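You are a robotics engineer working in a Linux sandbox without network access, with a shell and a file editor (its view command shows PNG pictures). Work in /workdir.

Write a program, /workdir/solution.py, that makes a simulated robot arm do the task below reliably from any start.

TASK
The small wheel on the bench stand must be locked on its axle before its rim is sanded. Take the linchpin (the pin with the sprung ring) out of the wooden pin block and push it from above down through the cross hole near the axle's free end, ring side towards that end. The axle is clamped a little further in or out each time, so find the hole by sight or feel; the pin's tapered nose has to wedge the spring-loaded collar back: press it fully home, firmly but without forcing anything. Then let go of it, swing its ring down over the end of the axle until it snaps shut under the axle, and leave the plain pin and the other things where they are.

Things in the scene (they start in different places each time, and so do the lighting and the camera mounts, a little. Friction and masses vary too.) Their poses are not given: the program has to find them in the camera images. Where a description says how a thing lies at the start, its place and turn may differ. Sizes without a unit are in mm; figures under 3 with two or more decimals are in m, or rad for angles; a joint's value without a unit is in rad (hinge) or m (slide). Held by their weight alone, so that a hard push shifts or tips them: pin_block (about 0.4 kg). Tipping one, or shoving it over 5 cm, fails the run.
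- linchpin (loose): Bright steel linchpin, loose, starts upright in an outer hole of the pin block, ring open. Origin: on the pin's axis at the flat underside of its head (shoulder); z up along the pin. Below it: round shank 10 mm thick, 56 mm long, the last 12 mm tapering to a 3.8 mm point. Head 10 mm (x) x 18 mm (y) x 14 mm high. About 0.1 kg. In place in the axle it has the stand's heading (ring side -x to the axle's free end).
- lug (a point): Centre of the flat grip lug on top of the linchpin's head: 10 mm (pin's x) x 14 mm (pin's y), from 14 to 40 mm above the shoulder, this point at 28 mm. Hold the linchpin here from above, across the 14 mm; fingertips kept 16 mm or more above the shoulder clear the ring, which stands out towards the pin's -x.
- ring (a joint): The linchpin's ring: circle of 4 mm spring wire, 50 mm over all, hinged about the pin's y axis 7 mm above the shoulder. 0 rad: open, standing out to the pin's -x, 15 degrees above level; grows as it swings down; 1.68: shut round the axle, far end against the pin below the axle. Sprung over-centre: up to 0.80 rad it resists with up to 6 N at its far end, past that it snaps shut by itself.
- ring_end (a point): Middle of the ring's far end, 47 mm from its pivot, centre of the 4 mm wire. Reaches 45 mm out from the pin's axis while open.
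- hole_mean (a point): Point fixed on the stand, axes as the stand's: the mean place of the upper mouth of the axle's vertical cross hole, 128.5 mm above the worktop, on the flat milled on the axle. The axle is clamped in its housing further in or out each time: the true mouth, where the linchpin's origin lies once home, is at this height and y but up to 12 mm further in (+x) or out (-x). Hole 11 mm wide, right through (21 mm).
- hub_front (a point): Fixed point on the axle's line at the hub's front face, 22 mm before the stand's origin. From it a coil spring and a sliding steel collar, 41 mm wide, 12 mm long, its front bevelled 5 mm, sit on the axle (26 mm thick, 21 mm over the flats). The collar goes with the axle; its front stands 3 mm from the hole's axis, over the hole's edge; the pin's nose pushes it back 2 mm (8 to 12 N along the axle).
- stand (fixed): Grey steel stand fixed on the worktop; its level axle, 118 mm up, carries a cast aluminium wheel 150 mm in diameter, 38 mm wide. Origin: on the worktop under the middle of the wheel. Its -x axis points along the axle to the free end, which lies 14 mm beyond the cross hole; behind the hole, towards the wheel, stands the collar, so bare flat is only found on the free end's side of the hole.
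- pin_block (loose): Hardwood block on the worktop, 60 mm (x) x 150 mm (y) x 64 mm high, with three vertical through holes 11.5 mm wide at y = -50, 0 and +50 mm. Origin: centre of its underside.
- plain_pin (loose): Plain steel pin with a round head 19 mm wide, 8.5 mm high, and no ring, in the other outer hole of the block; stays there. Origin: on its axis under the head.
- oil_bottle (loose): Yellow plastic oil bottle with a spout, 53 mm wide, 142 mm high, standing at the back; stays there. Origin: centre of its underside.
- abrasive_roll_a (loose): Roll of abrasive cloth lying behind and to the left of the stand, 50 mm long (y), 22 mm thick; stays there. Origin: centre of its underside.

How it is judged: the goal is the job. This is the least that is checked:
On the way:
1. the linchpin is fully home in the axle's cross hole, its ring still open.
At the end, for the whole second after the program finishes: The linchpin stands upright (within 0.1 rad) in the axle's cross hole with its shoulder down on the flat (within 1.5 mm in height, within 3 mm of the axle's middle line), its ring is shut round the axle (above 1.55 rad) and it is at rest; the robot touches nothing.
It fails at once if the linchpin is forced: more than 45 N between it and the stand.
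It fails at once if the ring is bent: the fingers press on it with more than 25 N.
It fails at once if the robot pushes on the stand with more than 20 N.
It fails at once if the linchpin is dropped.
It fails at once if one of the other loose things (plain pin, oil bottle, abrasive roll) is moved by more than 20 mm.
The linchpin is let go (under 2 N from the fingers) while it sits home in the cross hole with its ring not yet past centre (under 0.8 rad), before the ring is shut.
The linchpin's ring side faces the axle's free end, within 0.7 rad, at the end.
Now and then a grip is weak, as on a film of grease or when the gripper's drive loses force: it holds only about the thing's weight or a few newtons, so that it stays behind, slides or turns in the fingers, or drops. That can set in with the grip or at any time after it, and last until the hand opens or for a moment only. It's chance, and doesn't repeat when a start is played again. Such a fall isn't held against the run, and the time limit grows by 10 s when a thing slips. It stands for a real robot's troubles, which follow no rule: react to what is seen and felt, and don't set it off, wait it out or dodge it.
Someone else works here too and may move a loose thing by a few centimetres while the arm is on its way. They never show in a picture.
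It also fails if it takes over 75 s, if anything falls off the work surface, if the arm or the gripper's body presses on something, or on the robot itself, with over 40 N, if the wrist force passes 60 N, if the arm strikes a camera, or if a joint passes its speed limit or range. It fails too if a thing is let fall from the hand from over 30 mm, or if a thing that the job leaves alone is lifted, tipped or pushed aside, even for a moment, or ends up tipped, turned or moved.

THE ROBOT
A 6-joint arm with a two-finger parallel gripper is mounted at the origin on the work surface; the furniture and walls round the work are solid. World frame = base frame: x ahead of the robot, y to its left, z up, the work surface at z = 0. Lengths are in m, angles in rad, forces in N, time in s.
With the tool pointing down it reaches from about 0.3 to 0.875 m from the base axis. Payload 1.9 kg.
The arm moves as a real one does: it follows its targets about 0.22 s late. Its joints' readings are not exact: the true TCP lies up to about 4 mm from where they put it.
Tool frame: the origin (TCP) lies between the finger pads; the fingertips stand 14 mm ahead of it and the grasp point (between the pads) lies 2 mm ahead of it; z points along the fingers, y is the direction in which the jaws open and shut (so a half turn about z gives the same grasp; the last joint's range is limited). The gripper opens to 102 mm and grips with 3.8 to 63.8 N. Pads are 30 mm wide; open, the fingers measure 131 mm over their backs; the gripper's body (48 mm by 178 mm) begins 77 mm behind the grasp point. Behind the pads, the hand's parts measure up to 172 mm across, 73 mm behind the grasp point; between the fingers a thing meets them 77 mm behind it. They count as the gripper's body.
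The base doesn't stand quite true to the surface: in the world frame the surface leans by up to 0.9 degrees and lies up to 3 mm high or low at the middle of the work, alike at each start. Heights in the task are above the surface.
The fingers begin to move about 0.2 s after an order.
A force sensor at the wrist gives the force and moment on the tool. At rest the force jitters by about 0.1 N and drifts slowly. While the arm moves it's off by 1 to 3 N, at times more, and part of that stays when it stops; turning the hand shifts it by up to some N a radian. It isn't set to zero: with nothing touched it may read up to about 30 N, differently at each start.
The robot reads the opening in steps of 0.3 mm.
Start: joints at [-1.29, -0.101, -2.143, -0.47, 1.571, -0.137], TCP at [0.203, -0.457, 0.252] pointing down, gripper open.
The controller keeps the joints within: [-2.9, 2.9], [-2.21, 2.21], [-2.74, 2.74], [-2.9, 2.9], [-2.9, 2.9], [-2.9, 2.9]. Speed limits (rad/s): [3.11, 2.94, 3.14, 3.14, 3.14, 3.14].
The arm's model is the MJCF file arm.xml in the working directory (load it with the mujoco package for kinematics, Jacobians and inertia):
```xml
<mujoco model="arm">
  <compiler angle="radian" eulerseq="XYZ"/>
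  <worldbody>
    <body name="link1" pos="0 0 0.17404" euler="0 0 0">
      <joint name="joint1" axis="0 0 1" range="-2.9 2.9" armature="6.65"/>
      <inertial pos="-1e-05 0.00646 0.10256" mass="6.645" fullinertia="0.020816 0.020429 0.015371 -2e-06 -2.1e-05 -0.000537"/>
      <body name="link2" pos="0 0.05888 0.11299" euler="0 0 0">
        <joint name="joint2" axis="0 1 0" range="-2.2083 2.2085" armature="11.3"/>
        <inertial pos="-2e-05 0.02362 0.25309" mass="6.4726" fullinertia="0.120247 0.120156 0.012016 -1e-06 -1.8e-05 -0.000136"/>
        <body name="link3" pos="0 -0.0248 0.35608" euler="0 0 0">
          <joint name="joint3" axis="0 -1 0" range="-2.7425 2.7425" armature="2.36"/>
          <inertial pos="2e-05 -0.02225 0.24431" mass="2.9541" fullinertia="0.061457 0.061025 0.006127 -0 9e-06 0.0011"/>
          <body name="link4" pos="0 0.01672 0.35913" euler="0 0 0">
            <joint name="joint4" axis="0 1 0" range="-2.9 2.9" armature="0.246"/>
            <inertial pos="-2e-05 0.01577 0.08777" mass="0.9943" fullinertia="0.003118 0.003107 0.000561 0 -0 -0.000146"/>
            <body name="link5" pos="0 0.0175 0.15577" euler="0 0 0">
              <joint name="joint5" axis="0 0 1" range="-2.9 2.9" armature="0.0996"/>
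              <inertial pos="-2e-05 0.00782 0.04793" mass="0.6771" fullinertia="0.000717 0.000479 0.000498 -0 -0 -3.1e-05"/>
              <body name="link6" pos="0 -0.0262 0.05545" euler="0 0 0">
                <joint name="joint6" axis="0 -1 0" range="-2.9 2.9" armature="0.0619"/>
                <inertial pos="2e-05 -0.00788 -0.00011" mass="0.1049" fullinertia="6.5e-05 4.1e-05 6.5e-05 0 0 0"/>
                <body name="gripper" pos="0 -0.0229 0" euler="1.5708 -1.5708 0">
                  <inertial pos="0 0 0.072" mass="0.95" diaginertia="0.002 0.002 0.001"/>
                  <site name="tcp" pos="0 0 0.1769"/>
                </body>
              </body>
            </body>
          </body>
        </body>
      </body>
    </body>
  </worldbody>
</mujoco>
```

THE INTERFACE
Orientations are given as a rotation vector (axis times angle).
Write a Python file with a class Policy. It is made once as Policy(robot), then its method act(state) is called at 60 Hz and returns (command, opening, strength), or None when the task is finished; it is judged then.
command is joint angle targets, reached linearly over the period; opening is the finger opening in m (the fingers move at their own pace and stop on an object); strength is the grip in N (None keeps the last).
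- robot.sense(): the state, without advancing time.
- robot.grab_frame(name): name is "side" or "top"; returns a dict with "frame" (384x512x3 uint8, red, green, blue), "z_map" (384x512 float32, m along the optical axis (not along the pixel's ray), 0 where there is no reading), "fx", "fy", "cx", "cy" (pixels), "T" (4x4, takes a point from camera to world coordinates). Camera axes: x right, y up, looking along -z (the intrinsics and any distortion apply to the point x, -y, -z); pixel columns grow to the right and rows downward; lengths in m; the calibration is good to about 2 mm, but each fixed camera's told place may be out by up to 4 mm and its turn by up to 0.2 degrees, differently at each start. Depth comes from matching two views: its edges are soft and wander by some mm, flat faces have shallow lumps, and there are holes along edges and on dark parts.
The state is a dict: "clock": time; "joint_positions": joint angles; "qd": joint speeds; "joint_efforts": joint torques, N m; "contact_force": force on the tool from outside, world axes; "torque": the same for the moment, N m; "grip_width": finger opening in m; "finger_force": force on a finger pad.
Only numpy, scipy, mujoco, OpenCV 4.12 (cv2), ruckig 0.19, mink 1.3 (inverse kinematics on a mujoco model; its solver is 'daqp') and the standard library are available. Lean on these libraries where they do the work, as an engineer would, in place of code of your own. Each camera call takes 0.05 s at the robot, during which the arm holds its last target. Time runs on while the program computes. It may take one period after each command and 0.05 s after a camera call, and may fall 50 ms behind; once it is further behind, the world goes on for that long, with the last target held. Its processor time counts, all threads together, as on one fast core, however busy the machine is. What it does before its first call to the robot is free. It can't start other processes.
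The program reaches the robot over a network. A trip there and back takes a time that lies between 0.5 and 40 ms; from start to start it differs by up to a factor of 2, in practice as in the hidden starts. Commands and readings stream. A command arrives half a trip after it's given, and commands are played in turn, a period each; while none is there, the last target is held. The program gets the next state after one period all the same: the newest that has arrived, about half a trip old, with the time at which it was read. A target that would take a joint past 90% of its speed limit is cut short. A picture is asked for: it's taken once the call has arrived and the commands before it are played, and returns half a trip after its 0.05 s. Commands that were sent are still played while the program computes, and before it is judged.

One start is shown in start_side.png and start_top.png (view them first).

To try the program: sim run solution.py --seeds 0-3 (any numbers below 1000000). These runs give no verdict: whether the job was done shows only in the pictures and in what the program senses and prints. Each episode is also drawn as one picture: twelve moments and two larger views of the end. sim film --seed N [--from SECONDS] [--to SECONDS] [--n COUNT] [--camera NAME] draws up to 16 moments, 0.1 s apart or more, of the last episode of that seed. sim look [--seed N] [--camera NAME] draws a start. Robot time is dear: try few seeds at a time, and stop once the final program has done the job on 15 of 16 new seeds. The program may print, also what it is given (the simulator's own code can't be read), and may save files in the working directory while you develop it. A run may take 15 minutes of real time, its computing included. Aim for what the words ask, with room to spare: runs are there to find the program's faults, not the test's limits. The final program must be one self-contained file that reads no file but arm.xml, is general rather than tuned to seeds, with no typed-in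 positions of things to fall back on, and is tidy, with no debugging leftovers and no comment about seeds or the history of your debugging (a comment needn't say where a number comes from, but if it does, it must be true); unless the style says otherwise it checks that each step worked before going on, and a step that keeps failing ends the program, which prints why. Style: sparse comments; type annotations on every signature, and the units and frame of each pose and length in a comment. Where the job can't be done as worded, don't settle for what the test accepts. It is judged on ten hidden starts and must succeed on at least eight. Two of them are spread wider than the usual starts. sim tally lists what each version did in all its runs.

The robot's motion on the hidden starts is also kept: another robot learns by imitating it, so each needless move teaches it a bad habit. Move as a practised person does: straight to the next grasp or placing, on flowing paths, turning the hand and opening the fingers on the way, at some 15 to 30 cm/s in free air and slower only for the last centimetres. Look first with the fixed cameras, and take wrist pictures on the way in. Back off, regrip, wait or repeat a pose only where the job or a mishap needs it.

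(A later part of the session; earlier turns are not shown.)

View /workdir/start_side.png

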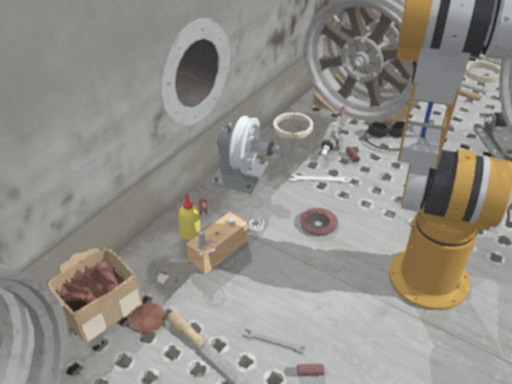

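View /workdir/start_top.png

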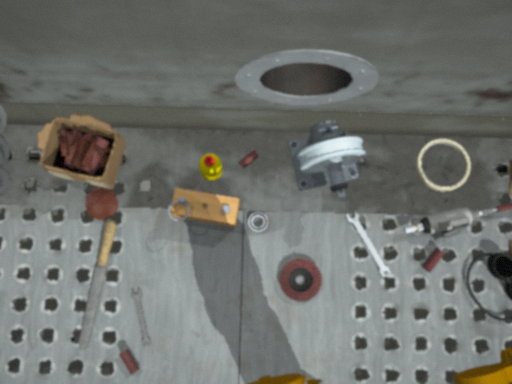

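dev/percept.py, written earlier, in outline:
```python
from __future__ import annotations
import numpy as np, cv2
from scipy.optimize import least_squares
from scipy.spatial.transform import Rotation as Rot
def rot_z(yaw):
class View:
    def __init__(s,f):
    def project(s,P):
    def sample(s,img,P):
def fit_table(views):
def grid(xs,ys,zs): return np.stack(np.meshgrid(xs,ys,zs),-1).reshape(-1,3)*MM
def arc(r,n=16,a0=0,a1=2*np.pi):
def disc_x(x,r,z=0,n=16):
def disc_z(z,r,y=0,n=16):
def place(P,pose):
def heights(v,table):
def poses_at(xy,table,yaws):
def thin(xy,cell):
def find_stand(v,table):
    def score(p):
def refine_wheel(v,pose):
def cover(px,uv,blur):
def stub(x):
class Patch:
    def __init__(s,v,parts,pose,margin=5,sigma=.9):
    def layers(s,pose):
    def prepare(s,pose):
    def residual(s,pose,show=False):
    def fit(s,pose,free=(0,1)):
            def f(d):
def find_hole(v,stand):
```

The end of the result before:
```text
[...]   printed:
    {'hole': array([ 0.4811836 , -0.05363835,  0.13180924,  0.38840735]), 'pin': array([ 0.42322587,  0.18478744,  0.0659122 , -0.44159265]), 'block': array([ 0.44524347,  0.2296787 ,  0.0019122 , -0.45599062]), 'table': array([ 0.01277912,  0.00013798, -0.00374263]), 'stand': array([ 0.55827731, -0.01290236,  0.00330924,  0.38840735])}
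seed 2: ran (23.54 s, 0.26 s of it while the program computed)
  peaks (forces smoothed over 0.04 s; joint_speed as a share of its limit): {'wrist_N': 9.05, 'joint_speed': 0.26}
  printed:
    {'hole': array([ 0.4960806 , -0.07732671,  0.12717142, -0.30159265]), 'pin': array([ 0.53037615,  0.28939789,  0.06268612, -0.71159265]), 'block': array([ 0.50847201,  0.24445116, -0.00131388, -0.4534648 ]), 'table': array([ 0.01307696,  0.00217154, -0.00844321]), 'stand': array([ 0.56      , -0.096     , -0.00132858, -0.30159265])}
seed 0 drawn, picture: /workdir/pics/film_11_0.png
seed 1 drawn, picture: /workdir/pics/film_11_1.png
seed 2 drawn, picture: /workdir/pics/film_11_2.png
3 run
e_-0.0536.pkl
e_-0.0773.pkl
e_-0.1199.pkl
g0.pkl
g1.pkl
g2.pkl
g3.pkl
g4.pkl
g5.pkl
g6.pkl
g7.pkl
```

View /workdir/pics/film_11_0.png

```bash
cd /workdir; cat > dev/v3.py <<'E'
from percept import *
import pickle,glob
np.set_printoptions(precision=2,suppress=True,linewidth=200)
for cam in('top','side'):
  rows=[]
  for fn in sorted(glob.glob('data/e_*.pkl')):
    log,pics,info=pickle.load(open(fn,'rb')); row=[]
    for tag,fr,st,cmd in pics[1:]:
        v=View(fr[cam]); u,w=v.project(cmd[:3]-[0,0,.03]).astype(int); r=40
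        row.append(cv2.resize(fr[cam]['frame'][w-r:w+r,u-r:u+r,::-1],(480,480),interpolation=cv2.INTER_CUBIC))
    rows.append(row)
  cv2.imwrite(f'pics/{cam}1.png',np.vstack([np.hstack(r[:4]) for r in rows]));cv2.imwrite(f'pics/{cam}2.png',np.vstack([np.hstack(r[4:]) for r in rows]))
for fn in sorted(glob.glob('data/e_*.pkl'))[:]:
    log,pics,info=pickle.load(open(fn,'rb')); f0=log[0][1]['contact_force'];t0=log[0][1]['torque']; print(fn)
    for tag,st,cmd,p,o in log[::15]: print(tag,round(st['clock'],2),p*1e3,(cmd[:3]-p)*1e3,st['contact_force']-f0,round(o*1e3,1),round(st['grip_width']*1e3,1),round(st['finger_force'],1))
E
python dev/v3.py
```

View /workdir/pics/top2.png

View /workdir/pics/side2.png

View /workdir/pics/side1.png

View /workdir/pics/top1.png

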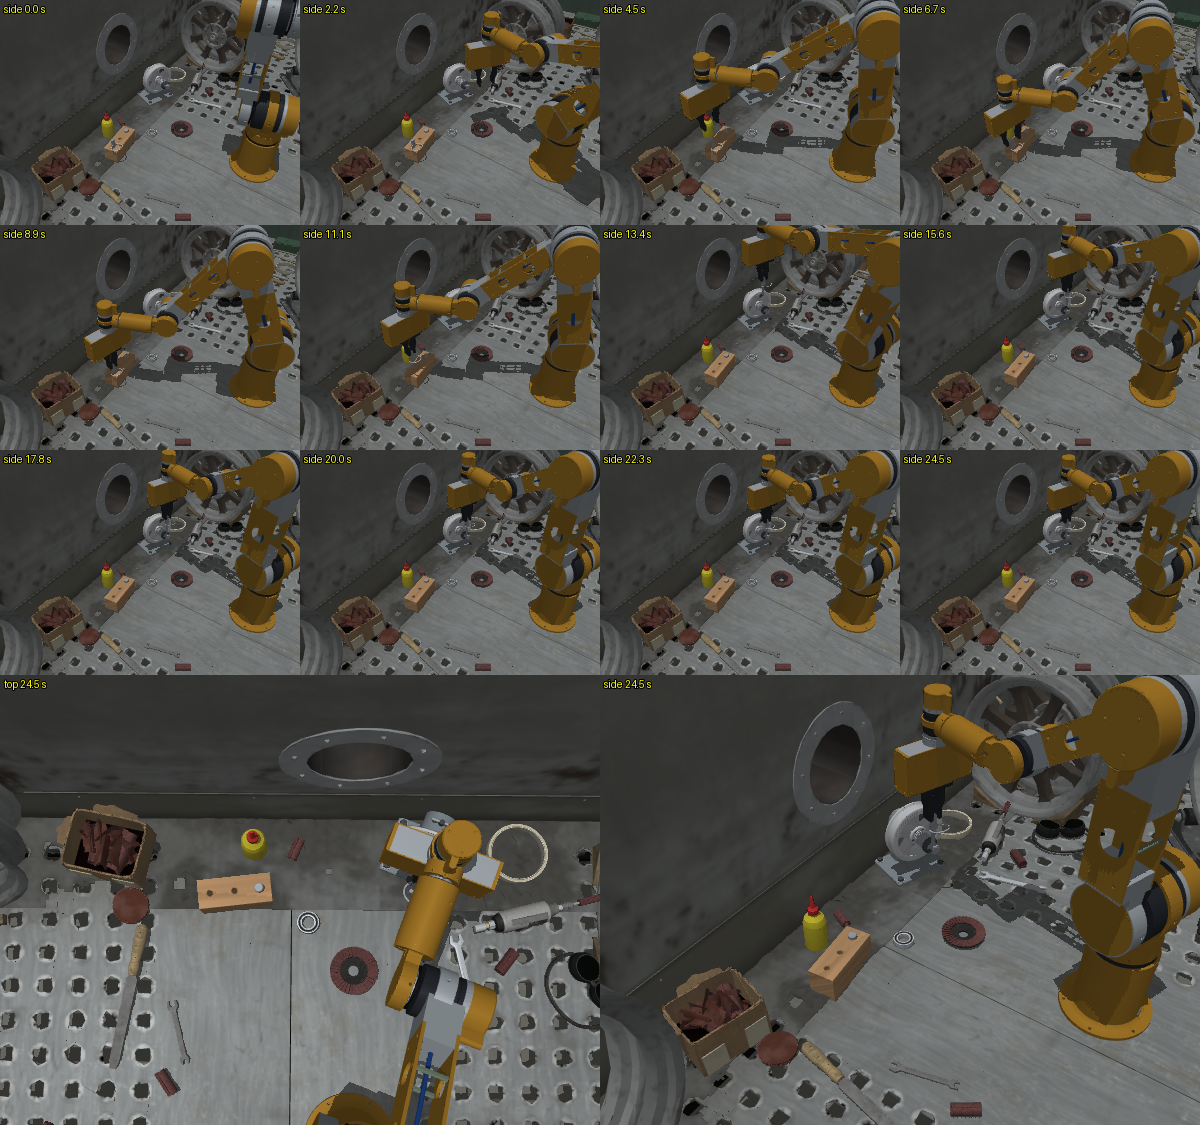

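```text
data/e_-0.0536.pkl
go 0.0 [ 202.84 -456.82  252.3 ] [ 0.    0.01 -0.  ] [0. 0. 0.] 50.0 101.9 0.0
go 0.58 [ 203.02 -456.12  252.74] [ 6.8  19.61 -1.27] [0.03 0.15 0.37] 50.0 97.0 0.0
go 0.83 [ 212.74 -427.9   250.95] [19.72 57.31 -2.2 ] [-1.29 -0.7   0.15] 50.0 50.9 0.0
go 1.08 [ 235.34 -365.51  250.09] [21.47 65.8  -4.25] [-1.34  0.47  0.82] 50.0 49.9 0.0
go 1.33 [ 259.89 -295.6   247.58] [21.26 66.77 -4.66] [1.59 0.39 1.01] 50.0 49.9 0.0
go 1.58 [ 284.51 -225.04  244.63] [20.98 67.08 -4.62] [-0.16  2.1  -1.51] 50.0 49.9 0.0
go 1.83 [ 309.14 -154.44  241.64] [20.71 67.37 -4.55] [0.81 1.4  2.5 ] 50.0 49.9 0.0
go 2.08 [333.06 -83.51 238.4 ] [21.13 67.31 -4.22] [2.38 2.26 0.43] 50.0 49.9 0.0
go 2.33 [356.62 -12.71 234.77] [21.92 67.39 -3.51] [0.93 0.84 0.71] 50.0 49.9 0.0
go 2.58 [380.52  57.91 232.06] [22.37 67.66 -3.72] [ 1.4   2.71 -0.21] 50.0 49.9 0.0
go 2.83 [403.98 127.76 229.14] [17.11 50.81 -2.97] [1.58 1.44 0.7 ] 50.0 49.9 0.0
go 3.08 [418.18 174.27 225.52] [ 5.05 10.52  0.39] [ 0.89  2.04 -1.01] 50.0 49.9 0.0
go 3.33 [422.67 182.83 226.67] [ 0.56  1.96 -0.76] [ 0.74  1.54 -0.25] 50.0 49.9 0.0
go 3.71 [423.27 184.46 226.07] [-0.05  0.33 -6.23] [ 1.08  1.71 -0.48] 50.0 49.9 0.0
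go 3.96 [424.77 185.17 215.16] [ -1.55  -0.38 -40.09] [ 0.03  1.7  -0.98] 50.0 49.9 0.0
go 4.21 [424.58 185.13 171.96] [ -1.35  -0.34 -34.35] [ 1.72  0.96 -0.08] 50.0 49.9 0.0
go 4.46 [422.61 184.6  139.53] [ 0.62  0.19 -3.61] [ 0.85  1.35 -0.37] 50.0 49.9 0.0
go 4.71 [423.83 184.93 137.63] [-0.6  -0.14 -1.72] [1.08 1.04 0.07] 50.0 49.9 0.0
down 5.08 [423.36 184.8  136.19] [-0.14 -0.01 -3.01] [0.84 1.77 0.24] 50.0 49.9 0.0
down 5.33 [423.56 184.86 131.62] [ -0.34  -0.07 -10.92] [0.47 1.49 0.17] 50.0 49.9 0.0
down 5.58 [423.12 184.74 119.31] [  0.1    0.05 -11.11] [ 1.26  1.78 -0.02] 50.0 49.9 0.0
down 5.83 [423.12 184.74 107.26] [ 0.11  0.05 -5.35] [1.13 1.47 0.02] 50.0 49.9 0.0
down 6.08 [423.2  184.76 102.53] [ 0.03  0.03 -0.61] [1.15 1.34 0.26] 50.0 49.9 0.0
down 6.33 [423.36 184.9  102.34] [-0.13 -0.12 -0.43] [ 0.49  1.92 -0.14] 50.0 49.9 0.0
close 6.7 [423.22 184.87 101.97] [ 0.   -0.08 -0.06] [0.76 1.51 0.04] 36.0 49.9 0.0
close 6.95 [423.2  184.86 101.93] [ 0.02 -0.08 -0.02] [ 0.91  1.78 -0.08] 30.0 36.6 0.0
close 7.2 [423.2  184.86 101.91] [ 0.03 -0.07 -0.  ] [0.77 1.5  0.12] 24.0 30.2 0.0
close 7.45 [423.2  184.86 101.92] [ 0.03 -0.07 -0.  ] [1.02 1.59 0.01] 18.0 24.3 0.0
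close 7.7 [423.2  184.85 101.92] [ 0.02 -0.06 -0.  ] [0.75 0.84 0.48] 12.0 18.4 0.3
close 7.95 [423.3  184.35 101.91] [-0.07  0.43  0.01] [-1.76 -2.85  4.65] 8.4 14.1 8.1
close 8.2 [423.29 184.35 101.9 ] [-0.07  0.44  0.01] [-1.65 -2.71  4.62] 8.4 14.1 8.1
close 8.45 [423.3  184.32 101.89] [-0.07  0.46  0.02] [-0.58 -1.08  3.42] 0.0 13.3 49.9
close 8.7 [423.3  184.32 101.89] [-0.07  0.47  0.02] [-0.83 -1.1   3.61] 0.0 13.3 49.9
lift 9.07 [423.3  184.32 101.9 ] [-0.07  0.47  1.34] [-0.87 -1.32  3.59] 0.0 13.3 49.9
lift 9.32 [421.86 184.49 104.03] [ 1.36  0.3  13.69] [ 1.38  1.18 -1.91] 0.0 13.3 49.8
lift 9.57 [423.05 184.86 119.03] [ 0.17 -0.07 13.68] [ 0.64  1.47 -0.68] 0.0 13.3 49.8
lift 9.82 [423.43 184.98 134.  ] [-0.21 -0.19 13.71] [ 1.37  1.61 -0.63] 0.0 13.3 49.8
lift 10.07 [423.36 184.96 148.81] [-0.14 -0.17 13.91] [ 1.73  1.45 -0.97] 0.0 13.3 49.8
lift 10.32 [423.3  184.95 163.7 ] [-0.08 -0.16 12.68] [ 1.69  0.76 -0.67] 0.0 13.3 49.8
lift 10.57 [423.59 185.02 175.34] [-0.37 -0.24  1.57] [ 0.9   1.64 -1.14] 0.0 13.3 49.8
lift 10.82 [423.   184.83 176.15] [ 0.23 -0.04  0.77] [ 0.86  1.67 -1.27] 0.0 13.3 49.8
carry 11.2 [423.19 184.68 176.8 ] [ 1.25 -4.89  3.35] [ 1.3   1.64 -1.17] 0.0 13.3 49.8
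carry 11.45 [425.12 174.27 182.74] [  9.55 -36.56  24.75] [ 1.    1.68 -2.2 ] 0.0 13.3 49.8
carry 11.7 [436.42 133.71 210.32] [ 10.74 -47.35  30.54] [ 0.08  2.06 -2.86] 0.0 13.3 49.8
carry 11.95 [449.12  83.35 243.32] [ 10.52 -48.34  30.9 ] [2.1  1.9  0.17] 0.0 13.3 49.8
carry 12.2 [461.49  32.08 276.59] [ 10.63 -48.43  31.  ] [0.76 3.91 0.33] 0.0 13.3 49.8
carry 12.45 [473.61 -18.52 310.1 ] [  7.12 -33.27  20.51] [ 1.42  3.16 -0.04] 0.0 13.3 49.8
carry 12.7 [480.15 -48.9  329.15] [ 1.04 -4.74  2.66] [0.32 2.78 0.74] 0.0 13.3 49.8
carry 12.95 [480.87 -52.71 331.5 ] [ 0.31 -0.93  0.31] [ 0.68  3.77 -0.53] 0.0 13.3 49.8
carry 13.32 [481.11 -53.46 331.6 ] [  0.07  -0.18 -11.93] [ 0.65  3.79 -0.82] 0.0 13.3 49.8
carry 13.57 [481.54 -53.72 314.67] [ -0.36   0.08 -32.24] [0.55 2.94 0.09] 0.0 13.3 49.8
carry 13.82 [481.45 -53.72 279.46] [ -0.26   0.08 -31.6 ] [ 1.78  2.02 -2.1 ] 0.0 13.3 49.8
carry 14.07 [480.53 -53.51 249.13] [ 0.65 -0.13 -5.32] [ 0.4   2.92 -1.35] 0.0 13.3 49.8
carry 14.32 [481.41 -53.71 245.24] [-0.22  0.07 -1.43] [ 0.41  3.47 -0.98] 0.0 13.3 49.8
carry 14.57 [481.29 -53.67 244.25] [-0.1   0.03 -0.44] [ 0.17  3.49 -1.08] 0.0 13.3 49.8
touch 14.94 [481.22 -53.63 243.87] [-0.04 -0.01 -2.06] [ 0.41  3.63 -1.08] 0.0 13.3 49.8
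touch 15.19 [481.21 -53.63 241.19] [-0.03 -0.01 -4.38] [ 0.36  3.14 -1.47] 0.0 13.3 49.8
touch 15.44 [481.06 -53.59 236.7 ] [ 0.12 -0.05 -0.89] [ 0.82  3.23 -0.63] 0.0 13.3 49.8
touch 15.69 [481.22 -53.63 236.03] [-0.04 -0.01 -0.64] [ 0.86  3.31 -1.21] 0.0 13.3 49.8
touch 15.94 [481.21 -53.63 235.3 ] [-0.03 -0.   -1.16] [ 0.78  3.26 -0.98] 0.0 13.3 49.8
touch 16.19 [481.19 -53.62 234.05] [-0.01 -0.02 -1.15] [ 0.48  3.19 -0.99] 0.0 13.3 49.8
touch 16.44 [481.19 -53.62 232.8 ] [-0.   -0.02 -1.16] [ 0.49  3.38 -0.93] 0.0 13.3 49.8
touch 16.69 [481.19 -53.62 231.56] [-0.   -0.02 -1.16] [ 0.62  3.28 -0.64] 0.0 13.3 49.8
touch 16.94 [481.19 -53.62 230.31] [-0.01 -0.01 -1.17] [ 0.52  3.41 -0.56] 0.0 13.3 49.8
touch 17.19 [481.19 -53.62 229.06] [-0.01 -0.02 -1.17] [ 0.46  3.87 -1.26] 0.0 13.3 49.8
touch 17.44 [481.19 -53.62 227.8 ] [-0.   -0.02 -1.16] [ 0.58  3.41 -0.89] 0.0 13.3 49.8
touch 17.69 [481.21 -53.63 226.59] [-0.03 -0.01 -1.2 ] [ 0.64  3.87 -0.84] 0.0 13.3 49.8
touch 17.94 [481.15 -53.63 225.27] [ 0.04 -0.01 -1.13] [ 0.37  3.52 -0.35] 0.0 13.3 49.8
touch 18.19 [481.18 -53.66 224.07] [ 0.01  0.02 -1.18] [0.07 3.12 0.14] 0.0 13.3 49.8
touch 18.44 [481.18 -53.67 222.83] [ 0.    0.03 -1.18] [-0.43  3.19  0.52] 0.0 13.3 49.8
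touch 18.69 [481.18 -53.67 221.58] [ 0.    0.03 -1.19] [-0.25  2.74  0.36] 0.0 13.3 49.8
touch 18.94 [481.18 -53.67 220.33] [ 0.    0.04 -1.19] [-0.85  2.47  0.75] 0.0 13.3 49.8
touch 19.19 [481.18 -53.68 219.08] [-0.    0.04 -1.19] [-1.21  2.5   1.03] 0.0 13.3 49.8
touch 19.44 [481.18 -53.69 217.84] [ 0.    0.05 -1.19] [-1.24  2.57  1.18] 0.0 13.3 49.8
touch 19.69 [481.16 -53.77 216.57] [ 0.02  0.13 -1.18] [-2.08  2.19  2.04] 0.0 13.3 49.8
touch 19.94 [481.19 -53.79 215.37] [-0.01  0.15 -1.22] [-2.28  2.28  2.06] 0.0 13.3 49.8
touch 20.19 [480.93 -53.73 213.76] [ 0.25  0.09 -0.87] [-2.5   2.25  1.15] 0.0 13.3 49.8
touch 20.44 [481.25 -53.82 212.94] [-0.06  0.18 -1.3 ] [-2.39  2.42  2.43] 0.0 13.3 49.8
touch 20.69 [481.44 -53.88 211.95] [-0.26  0.24 -1.56] [-2.73  1.38  4.61] 0.0 13.3 49.9
touch 20.94 [481.78 -53.97 211.14] [-0.59  0.33 -2.  ] [-2.71  1.56  6.6 ] 0.0 13.3 49.9
hold 21.19 [482.14 -54.07 210.51] [-0.96  0.43 -1.62] [-2.52  1.59  8.56] 0.0 13.3 50.0
hold 21.44 [482.23 -54.09 210.38] [-1.05  0.45 -1.49] [-2.83  1.59  8.73] 0.0 13.3 50.0
hold 21.69 [482.24 -54.09 210.37] [-1.06  0.46 -1.48] [-2.71  1.9   8.94] 0.0 13.3 50.0
hold 21.94 [482.25 -54.09 210.37] [-1.06  0.45 -1.48] [-2.66  1.38  8.88] 0.0 13.3 50.0
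data/e_-0.0773.pkl
go 0.0 [ 202.84 -456.82  252.3 ] [ 0.    0.01 -0.  ] [0. 0. 0.] 50.0 101.9 0.0
go 0.57 [ 203.11 -456.17  252.75] [ 8.37 19.01 -1.22] [-0.17 -0.26  0.56] 50.0 97.0 0.0
go 0.82 [ 215.18 -428.85  251.1 ] [24.31 55.53 -2.11] [ 0.39 -0.71  1.26] 50.0 50.9 0.0
go 1.07 [ 242.96 -368.48  250.29] [26.66 63.78 -4.02] [-0.22 -1.32  0.54] 50.0 49.9 0.0
go 1.32 [ 273.18 -300.83  247.91] [26.56 64.77 -4.37] [-0.33 -1.58 -1.25] 50.0 49.9 0.0
go 1.57 [ 303.48 -232.5   245.15] [26.38 65.06 -4.33] [-0.52  1.13  0.33] 50.0 49.9 0.0
go 1.82 [ 333.68 -164.06  242.35] [26.31 65.26 -4.25] [ 1.4   0.3  -1.32] 50.0 49.9 0.0
go 2.08 [362.67 -95.05 238.59] [27.44 64.88 -3.22] [ 0.97 -0.12 -1.45] 50.0 49.9 0.0
go 2.33 [392.46 -26.7  236.02] [27.78 65.16 -3.37] [ 0.4   0.54 -0.96] 50.0 49.9 0.0
go 2.58 [422.18  41.72 233.49] [28.18 65.37 -3.57] [-0.1   0.34  1.81] 50.0 49.9 0.0
go 2.83 [451.99 110.22 230.96] [28.49 65.5  -3.76] [-2.2  -0.24 -1.87] 50.0 49.9 0.0
go 3.08 [481.95 178.82 228.4 ] [28.59 65.39 -3.92] [-0.16  0.15 -0.34] 50.0 49.9 0.0
go 3.33 [511.28 245.59 225.89] [18.01 41.33 -3.11] [ 0.94 -0.48  0.18] 50.0 49.9 0.0
go 3.58 [526.16 282.85 222.73] [ 4.21  6.55 -0.04] [0.78 1.18 0.37] 50.0 49.9 0.0
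go 3.83 [530.03 287.96 223.81] [ 0.35  1.44 -1.13] [0.04 0.28 0.39] 50.0 49.9 0.0
go 4.19 [530.3  289.13 222.52] [  0.08   0.27 -12.36] [-0.12  0.3   0.57] 50.0 49.9 0.0
go 4.44 [531.3  289.76 204.38] [ -0.93  -0.36 -42.52] [0.18 0.16 0.4 ] 50.0 49.9 0.0
go 4.69 [530.59 289.47 158.8 ] [ -0.21  -0.07 -25.84] [ 0.2  -0.25  1.16] 50.0 49.9 0.0
go 4.94 [529.9  289.19 134.93] [ 0.47  0.2  -2.24] [ 0.15  0.04 -0.38] 50.0 49.9 0.0
go 5.19 [530.8  289.56 134.25] [-0.42 -0.16 -1.57] [ 0.35  0.15 -0.21] 50.0 49.9 0.0
down 5.56 [530.5  289.44 132.86] [-0.13 -0.04 -5.39] [-0.34  0.48  0.5 ] 50.0 49.9 0.0
down 5.81 [530.5  289.44 126.01] [ -0.12  -0.04 -11.03] [ 0.23  0.35 -0.4 ] 50.0 49.9 0.0
down 6.06 [530.3  289.36 113.7 ] [  0.07   0.04 -11.23] [-0.37 -0.07  0.92] 50.0 49.9 0.0
down 6.31 [530.15 289.3  102.02] [ 0.22  0.1  -3.33] [ 0.16  0.47 -0.5 ] 50.0 49.9 0.0
down 6.56 [530.48 289.43  99.35] [-0.1  -0.03 -0.67] [ 0.19  0.07 -0.11] 50.0 49.9 0.0
down 6.81 [530.48 289.43  98.99] [-0.1  -0.03 -0.31] [ 0.36 -0.07  0.15] 50.0 49.9 0.0
close 7.18 [530.4  289.39  98.73] [-0.02  0.   -0.04] [-0.13  0.2   0.23] 34.8 49.7 0.0
close 7.43 [530.39 289.39  98.7 ] [-0.01  0.01 -0.01] [0.02 0.13 0.16] 28.8 35.1 0.0
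close 7.68 [530.38 289.39  98.69] [-0.01  0.01 -0.  ] [ 0.   -0.07  0.11] 22.8 29.2 0.0
close 7.93 [530.38 289.38  98.69] [-0.01  0.01 -0.  ] [-0.41 -0.22  0.52] 16.8 23.0 0.2
close 8.18 [530.42 289.13  98.66] [-0.05  0.27  0.03] [-3.74 -4.24  5.31] 10.8 17.2 2.9
close 8.43 [530.24 288.96  98.44] [0.14 0.43 0.25] [-2.85 -3.81  3.37] 8.4 14.3 8.0
close 8.68 [530.24 288.96  98.44] [0.14 0.43 0.24] [-2.56 -3.75  3.24] 8.4 14.3 8.0
close 8.93 [530.24 288.96  98.43] [0.14 0.44 0.25] [-0.98 -2.03  2.19] 0.0 13.6 49.6
close 9.18 [530.24 288.96  98.43] [0.14 0.44 0.25] [-1.19 -2.13  2.13] 0.0 13.6 49.6
lift 9.55 [530.23 288.96  98.43] [0.14 0.44 4.08] [-1.34 -1.94  2.23] 0.0 13.6 49.6
lift 9.8 [529.33 289.11 103.09] [ 1.04  0.29 14.4 ] [ 0.28 -0.42 -1.5 ] 0.0 13.6 49.5
lift 10.05 [530.29 289.53 118.8 ] [ 0.09 -0.13 13.69] [-0.03 -0.26 -0.47] 0.0 13.6 49.6
lift 10.3 [530.52 289.63 133.77] [-0.14 -0.24 13.72] [ 0.74 -0.25 -1.6 ] 0.0 13.6 49.5
lift 10.55 [530.4  289.59 148.55] [-0.03 -0.19 13.94] [ 0.42  0.59 -1.39] 0.0 13.6 49.5
lift 10.8 [530.39 289.58 163.48] [-0.01 -0.18 10.19] [-0.18 -0.05 -0.53] 0.0 13.6 49.5
lift 11.05 [530.5  289.63 172.66] [-0.13 -0.23  1.03] [ 0.21  0.24 -0.59] 0.0 13.6 49.5
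lift 11.3 [530.17 289.46 173.04] [ 0.21 -0.06  0.64] [ 0.04  0.29 -0.78] 0.0 13.6 49.5
carry 11.67 [530.29 289.4  173.84] [ -1.   -11.53   4.67] [ 0.07  0.36 -1.36] 0.0 13.6 49.5
carry 11.92 [528.23 270.74 180.99] [ -3.86 -45.49  19.54] [ 0.34  1.43 -0.89] 0.0 13.6 49.5
carry 12.17 [524.88 220.68 203.55] [ -5.88 -52.87  21.03] [ 1.26  1.95 -3.25] 0.0 13.6 49.5
carry 12.42 [519.88 163.88 227.59] [ -6.25 -53.5   21.02] [-0.29  1.44 -0.03] 0.0 13.6 49.5
carry 12.67 [514.51 106.49 251.58] [ -6.25 -53.56  21.07] [ 0.46  0.11 -0.22] 0.0 13.6 49.5
carry 12.92 [508.28  49.11 274.39] [ -5.39 -53.62  22.3 ] [-1.75  1.5  -1.16] 0.0 13.6 49.5
carry 13.17 [502.95  -8.22 298.45] [ -5.23 -51.58  21.38] [ 1.16  0.76 -0.51] 0.0 13.6 49.5
carry 13.42 [498.04 -59.08 319.77] [ -1.96 -18.25   7.4 ] [-0.42 -0.39 -0.6 ] 0.0 13.6 49.5
carry 13.67 [496.   -75.21 326.21] [ 0.08 -2.12  0.96] [ 0.39  0.35 -0.9 ] 0.0 13.6 49.5
carry 14.04 [496.03 -76.85 327.31] [ 0.05 -0.48 -0.91] [ 0.22  0.77 -1.21] 0.0 13.6 49.5
carry 14.29 [496.71 -77.42 323.92] [ -0.63   0.1  -26.12] [ 0.4   1.03 -0.82] 0.0 13.6 49.5
carry 14.54 [496.32 -77.38 294.11] [ -0.24   0.06 -33.82] [-1.36 -0.06 -1.63] 0.0 13.6 49.5
carry 14.79 [496.08 -77.32 258.  ] [ -0.    -0.   -18.79] [-0.8   0.48 -0.66] 0.0 13.6 49.5
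carry 15.04 [495.9  -77.27 241.1 ] [ 0.18 -0.06 -1.93] [-0.28  0.41 -0.85] 0.0 13.6 49.5
carry 15.29 [496.28 -77.38 240.13] [-0.2   0.06 -0.96] [-0.31  0.57 -0.54] 0.0 13.6 49.5
touch 15.54 [496.15 -77.34 239.41] [-0.07  0.01 -0.24] [-0.16  0.8  -0.76] 0.0 13.6 49.5
touch 15.91 [496.2  -77.36 238.68] [-0.12  0.03 -3.84] [ 0.2   1.24 -0.41] 0.0 13.6 49.5
touch 16.16 [496.05 -77.31 234.26] [ 0.03 -0.01 -3.09] [-0.36  0.68 -1.06] 0.0 13.6 49.5
touch 16.41 [496.02 -77.3  231.44] [ 0.06 -0.02 -0.27] [ 0.24  0.51 -0.96] 0.0 13.6 49.5
touch 16.66 [496.15 -77.34 231.25] [-0.06  0.01 -1.08] [ 0.49  0.75 -0.96] 0.0 13.6 49.5
touch 16.91 [496.08 -77.32 230.06] [ 0.   -0.01 -1.14] [ 0.27  0.24 -0.34] 0.0 13.6 49.5
touch 17.16 [496.08 -77.32 228.83] [ 0.   -0.   -1.15] [-0.29  0.47 -0.82] 0.0 13.6 49.5
touch 17.41 [496.08 -77.33 227.59] [-0.   -0.   -1.17] [-0.16  0.97 -1.06] 0.0 13.6 49.5
touch 17.66 [496.08 -77.32 226.34] [-0.   -0.01 -1.17] [-0.06  0.39 -1.11] 0.0 13.6 49.5
touch 17.91 [496.08 -77.32 225.09] [-0.   -0.   -1.17] [-0.21  0.47 -0.6 ] 0.0 13.6 49.5
touch 18.16 [496.08 -77.32 223.84] [-0.   -0.01 -1.16] [ 0.51  0.52 -0.73] 0.0 13.6 49.5
touch 18.41 [496.08 -77.32 222.59] [-0.   -0.   -1.17] [ 0.29  0.96 -0.46] 0.0 13.6 49.5
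touch 18.66 [496.08 -77.32 221.34] [-0.   -0.   -1.17] [-0.09  0.78 -0.59] 0.0 13.6 49.6
touch 18.91 [496.09 -77.32 220.11] [-0.01 -0.   -1.19] [-0.12  0.78 -0.55] 0.0 13.6 49.6
touch 19.16 [496.09 -77.33 218.87] [-0.01  0.   -1.2 ] [-0.84  1.19  0.05] 0.0 13.6 49.6
touch 19.41 [496.09 -77.32 217.62] [-0.01 -0.   -1.2 ] [-1.05  1.04  0.2 ] 0.0 13.6 49.6
touch 19.66 [496.1  -77.33 216.38] [-0.02 -0.   -1.21] [-1.22  1.18  1.03] 0.0 13.6 49.6
touch 19.91 [496.1  -77.33 215.14] [-0.02  0.   -1.22] [-1.96  1.16  1.39] 0.0 13.6 49.6
touch 20.16 [496.11 -77.33 213.9 ] [-0.03  0.   -1.23] [-2.23  1.39  2.33] 0.0 13.6 49.6
touch 20.41 [496.12 -77.33 212.66] [-0.04  0.   -1.24] [-2.53  1.44  2.75] 0.0 13.6 49.6
touch 20.66 [495.99 -77.23 211.2 ] [ 0.09 -0.09 -1.03] [-2.52  2.02  3.21] 0.0 13.6 49.6
touch 20.91 [496.37 -77.34 210.5 ] [-0.29  0.01 -1.58] [-3.35  2.32  5.75] 0.0 13.6 49.6
hold 21.16 [496.64 -77.36 209.62] [-0.56  0.03 -1.45] [-3.51  2.46  6.52] 0.0 13.6 49.7
hold 21.41 [496.76 -77.38 209.17] [-0.68  0.05 -1.  ] [-3.55  2.51  7.91] 0.0 13.6 49.7
hold 21.66 [496.79 -77.4  209.16] [-0.71  0.07 -0.99] [-3.53  2.7   8.11] 0.0 13.6 49.7
hold 21.91 [496.79 -77.39 209.15] [-0.71  0.07 -0.98] [-3.66  2.71  7.84] 0.0 13.6 49.7
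data/e_-0.1199.pkl
go 0.0 [ 202.84 -456.83  252.31] [ 0.    0.01 -0.  ] [0. 0. 0.] 50.0 101.9 0.0
go 0.58 [ 203.07 -456.15  252.76] [ 7.63 19.32 -1.13] [-1.02 -0.33 -0.48] 50.0 97.0 0.0
go 0.83 [ 214.02 -428.35  251.19] [22.17 56.41 -1.77] [-2.15 -1.43  0.19] 50.0 50.9 0.0
go 1.08 [ 239.37 -366.96  250.76] [24.23 64.8  -3.71] [-0.81  1.58  0.62] 50.0 49.9 0.0
go 1.33 [ 266.94 -298.18  248.77] [24.08 65.78 -4.08] [-2.64  0.47 -0.64] 50.0 49.9 0.0
go 1.58 [ 294.57 -228.71  246.35] [23.86 66.08 -4.03] [-1.32  1.23  0.55] 50.0 49.9 0.0
go 1.83 [ 322.16 -159.19  243.92] [23.68 66.33 -3.97] [-1.5   0.37 -0.1 ] 50.0 49.9 0.0
go 2.08 [348.65 -89.15 240.66] [24.6  66.06 -3.09] [-2.22 -0.23 -0.21] 50.0 49.9 0.0
go 2.33 [375.59 -19.6  238.2 ] [25.07 66.29 -2.99] [-1.53  1.91  0.19] 50.0 49.9 0.0
go 2.58 [402.57  49.93 236.03] [25.5  66.53 -3.19] [-2.93 -0.39  0.29] 50.0 49.9 0.0
go 2.83 [429.64 119.53 233.87] [25.84 66.7  -3.4 ] [-2.27  0.8  -0.08] 50.0 49.9 0.0
go 3.08 [456.87 189.24 231.67] [25.42 65.22 -3.52] [-1.86  1.32  1.09] 50.0 49.9 0.0
go 3.33 [481.27 253.47 228.54] [12.97 31.42 -1.42] [-2.33 -0.96 -0.94] 50.0 49.9 0.0
go 3.58 [491.79 280.98 227.24] [ 2.6   4.29 -0.13] [-3.2  -0.73 -0.19] 50.0 49.9 0.0
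go 3.83 [494.42 284.11 228.16] [-0.03  1.16 -1.06] [-3.22 -1.15 -0.01] 50.0 49.9 0.0
go 4.2 [494.7  285.25 226.51] [ -0.31   0.02 -20.5 ] [-3.07 -0.99  0.74] 50.0 49.9 0.0
go 4.45 [495.29 285.65 200.53] [ -0.9   -0.37 -43.86] [-2.59 -0.11 -0.66] 50.0 49.9 0.0
go 4.7 [494.31 285.22 155.1 ] [  0.08   0.05 -17.99] [-3.64 -1.96 -0.22] 50.0 49.9 0.0
go 4.95 [494.32 285.23 139.03] [ 0.07  0.05 -1.92] [-3.07 -0.58 -0.31] 50.0 49.9 0.0
go 5.2 [494.74 285.41 138.33] [-0.35 -0.14 -1.23] [-3.55 -1.22 -0.34] 50.0 49.9 0.0
down 5.57 [494.63 285.36 137.  ] [-0.24 -0.09 -7.61] [-3.52 -1.22  0.42] 50.0 49.9 0.0
down 5.82 [494.39 285.26 127.91] [  0.     0.01 -11.02] [-3.05 -1.07  0.25] 50.0 49.9 0.0
down 6.07 [494.35 285.24 115.72] [  0.04   0.03 -11.13] [-3.24 -0.25  0.44] 50.0 49.9 0.0
down 6.32 [494.07 285.12 104.94] [ 0.32  0.15 -1.83] [-3.68 -1.16  0.04] 50.0 49.9 0.0
down 6.57 [494.55 285.33 103.77] [-0.16 -0.06 -0.66] [-3.35 -1.08 -0.08] 50.0 49.9 0.0
close 6.93 [494.44 285.28 103.22] [-0.05 -0.01 -0.12] [-3.28 -0.62  0.23] 39.6 49.9 0.0
close 7.18 [494.41 285.27 103.14] [-0.02  0.   -0.03] [-3.6  -0.53  0.11] 33.6 43.5 0.0
close 7.43 [494.4  285.26 103.12] [-0.01  0.01 -0.01] [-3.29 -0.67  0.09] 27.6 34.0 0.0
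close 7.68 [494.4  285.26 103.11] [-0.01  0.01 -0.  ] [-3.4  -0.73  0.11] 21.6 27.9 0.0
close 7.93 [494.4  285.26 103.11] [-0.01  0.01 -0.  ] [-3.11 -0.62 -0.07] 15.6 22.0 0.0
close 8.18 [494.36 285.33 103.11] [ 0.03 -0.06  0.  ] [-3.25 -0.74  0.05] 9.6 15.9 0.0
close 8.43 [494.34 285.35 103.1 ] [ 0.05 -0.08  0.  ] [-3.47 -1.08 -0.02] 8.4 13.8 8.0
close 8.68 [494.33 285.35 103.1 ] [ 0.06 -0.08  0.01] [-3.46 -0.89 -0.13] 8.4 13.8 8.0
close 8.93 [494.34 285.35 103.1 ] [ 0.05 -0.08  0.  ] [-3.52 -0.76 -0.28] 0.0 13.3 50.0
close 9.18 [494.34 285.35 103.1 ] [ 0.05 -0.08  0.01] [-3.46 -0.78 -0.06] 0.0 13.3 50.0
lift 9.55 [494.34 285.35 103.11] [ 0.05 -0.08  6.8 ] [-3.26 -0.69 -0.25] 0.0 13.3 50.0
lift 9.8 [493.58 285.03 110.63] [ 0.82  0.24 14.28] [-3.25 -0.67 -1.16] 0.0 13.3 50.0
lift 10.05 [494.41 285.38 126.27] [-0.02 -0.11 13.64] [-3.46  0.   -1.6 ] 0.0 13.3 50.0
lift 10.3 [494.4  285.38 140.96] [-0.01 -0.11 13.95] [-3.08 -1.3  -0.78] 0.0 13.3 50.0
lift 10.55 [494.41 285.39 155.91] [-0.02 -0.12 14.  ] [-2.84 -0.98 -0.8 ] 0.0 13.3 50.0
lift 10.8 [494.49 285.42 170.8 ] [-0.09 -0.15  7.3 ] [-4.06 -1.81 -0.91] 0.0 13.3 50.0
lift 11.05 [494.39 285.38 177.22] [ 0.   -0.1   0.89] [-2.9  -0.76 -1.36] 0.0 13.3 50.0
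carry 11.3 [494.23 285.3  177.6 ] [ 0.16 -0.04  0.51] [-3.43 -1.05 -1.34] 0.0 13.3 50.0
carry 11.67 [494.52 284.53 178.79] [  0.09 -19.33   7.  ] [-3.43 -0.79 -1.02] 0.0 13.3 50.0
carry 11.92 [494.63 257.44 188.58] [  0.6  -49.02  18.94] [-1.79 -0.74 -0.43] 0.0 13.3 50.0
carry 12.17 [496.49 203.61 210.67] [ -0.62 -53.56  19.19] [-3.17 -1.05 -2.56] 0.0 13.3 50.0
carry 12.42 [497.22 145.67 232.93] [ -0.72 -53.98  19.28] [-4.73  1.35 -1.07] 0.0 13.3 50.0
carry 12.67 [496.95  87.33 254.12] [  0.18 -54.01  20.43] [-4.53 -1.28 -1.75] 0.0 13.3 50.0
carry 12.92 [497.51  29.1  276.42] [  0.26 -54.14  20.47] [-2.93 -1.2  -1.93] 0.0 13.3 50.0
carry 13.17 [498.   -29.13 298.69] [  0.41 -54.24  20.53] [-3.41 -0.66 -0.19] 0.0 13.3 50.0
carry 13.42 [498.41 -85.84 321.11] [  0.38 -33.02  11.69] [-1.99  0.04 -0.49] 0.0 13.3 50.0
carry 13.67 [ 498.37 -115.39  331.62] [ 0.43 -4.5   1.58] [-2.61 -0.93 -1.14] 0.0 13.3 50.0
carry 13.92 [ 498.74 -118.47  332.81] [ 0.06 -1.42  0.38] [-3.16 -0.41 -1.16] 0.0 13.3 50.0
carry 14.28 [ 498.9  -119.71  332.75] [ -0.1   -0.18 -16.45] [-3.   -0.26 -0.76] 0.0 13.3 50.0
carry 14.53 [ 499.07 -119.94  311.63] [ -0.26   0.05 -32.81] [-2.29  0.07 -0.46] 0.0 13.3 50.0
carry 14.78 [ 499.02 -119.94  275.89] [ -0.22   0.05 -28.83] [-2.77 -0.37  0.07] 0.0 13.3 50.0
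carry 15.03 [ 498.24 -119.68  248.87] [ 0.56 -0.21 -3.67] [-2.98 -0.79 -1.69] 0.0 13.3 50.0
carry 15.28 [ 499.03 -119.98  246.53] [-0.23  0.09 -1.33] [-2.79 -0.45 -0.94] 0.0 13.3 50.0
carry 15.53 [ 498.89 -119.93  245.57] [-0.08  0.04 -0.37] [-3.08 -0.7  -1.16] 0.0 13.3 50.0
touch 15.91 [ 498.85 -119.91  245.21] [-0.05  0.02 -2.68] [-2.83 -0.2  -1.2 ] 0.0 13.3 50.0
touch 16.16 [ 498.8  -119.89  241.92] [ 0.   -0.   -4.34] [-2.82 -0.37 -1.11] 0.0 13.3 50.0
touch 16.41 [ 498.68 -119.84  237.78] [ 0.12 -0.05 -0.59] [-3.24 -0.75 -0.95] 0.0 13.3 50.0
touch 16.66 [ 498.85 -119.89  237.41] [-0.05 -0.   -0.79] [-2.78 -0.44 -1.  ] 0.0 13.3 50.0
touch 16.91 [ 498.82 -119.88  236.52] [-0.02 -0.02 -1.15] [-2.42 -0.6  -1.05] 0.0 13.3 50.0
touch 17.16 [ 498.81 -119.87  235.26] [-0.01 -0.03 -1.15] [-2.91 -0.35 -0.71] 0.0 13.3 50.0
touch 17.41 [ 498.81 -119.87  234.03] [-0.01 -0.02 -1.16] [-2.58 -0.64 -1.38] 0.0 13.3 50.0
touch 17.66 [ 498.81 -119.87  232.78] [-0.01 -0.03 -1.16] [-3.18 -0.43 -1.33] 0.0 13.3 50.0
touch 17.91 [ 498.81 -119.86  231.53] [-0.01 -0.03 -1.17] [-3.01 -0.24 -1.42] 0.0 13.3 50.0
touch 18.16 [ 498.81 -119.87  230.28] [-0.01 -0.02 -1.17] [-2.79 -0.51 -1.1 ] 0.0 13.3 50.0
touch 18.41 [ 498.81 -119.87  229.03] [-0.01 -0.02 -1.17] [-2.78 -0.69 -0.88] 0.0 13.3 50.0
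touch 18.66 [ 498.82 -119.87  227.79] [-0.01 -0.02 -1.17] [-2.58 -0.5  -1.41] 0.0 13.3 50.0
touch 18.91 [ 498.81 -119.87  226.53] [-0.01 -0.02 -1.17] [-2.47 -0.64 -1.09] 0.0 13.3 50.0
touch 19.16 [ 498.81 -119.87  225.28] [-0.01 -0.02 -1.17] [-2.9  -0.59 -0.93] 0.0 13.3 50.0
touch 19.41 [ 498.81 -119.87  224.03] [-0.01 -0.02 -1.17] [-2.97 -0.5  -1.23] 0.0 13.3 50.0
touch 19.66 [ 498.81 -119.87  222.78] [-0.01 -0.02 -1.17] [-2.86  0.1  -0.91] 0.0 13.3 50.0
touch 19.91 [ 498.8  -119.89  221.53] [ 0.   -0.   -1.16] [-2.81 -0.49 -1.01] 0.0 13.3 50.0
touch 20.16 [ 498.78 -119.98  220.28] [ 0.02  0.09 -1.17] [-2.58 -0.41 -0.92] 0.0 13.3 50.0
touch 20.41 [ 498.78 -119.99  219.03] [ 0.02  0.1  -1.17] [-2.91 -0.16 -0.9 ] 0.0 13.3 50.0
touch 20.66 [ 498.78 -119.99  217.79] [ 0.02  0.1  -1.17] [-2.53 -0.52 -1.38] 0.0 13.3 50.0
touch 20.91 [ 498.78 -119.99  216.53] [ 0.02  0.1  -1.17] [-2.76 -0.43 -1.24] 0.0 13.3 50.0
touch 21.16 [ 498.81 -120.    215.32] [-0.    0.11 -1.21] [-2.66 -0.49 -0.78] 0.0 13.3 50.0
touch 21.41 [ 498.97 -120.06  214.31] [-0.17  0.17 -1.45] [-3.09  0.47  1.2 ] 0.0 13.3 50.0
touch 21.66 [ 499.17 -120.14  213.35] [-0.37  0.24 -1.74] [-2.95  0.4   3.07] 0.0 13.3 50.0
touch 21.91 [ 499.46 -120.24  212.51] [-0.65  0.35 -2.15] [-2.94  0.38  6.99] 0.0 13.3 50.0
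hold 22.16 [ 499.92 -120.41  212.01] [-1.12  0.52 -2.07] [-3.53  0.76  9.36] 0.0 13.3 50.0
hold 22.41 [ 500.06 -120.47  211.87] [-1.26  0.58 -1.93] [-3.25  0.74  9.82] 0.0 13.3 50.0
hold 22.66 [ 500.08 -120.48  211.87] [-1.28  0.59 -1.92] [-3.49  0.7   9.97] 0.0 13.3 50.0
hold 22.91 [ 500.08 -120.48  211.87] [-1.28  0.59 -1.92] [-3.58  0.9   9.85] 0.0 13.3 50.0
```

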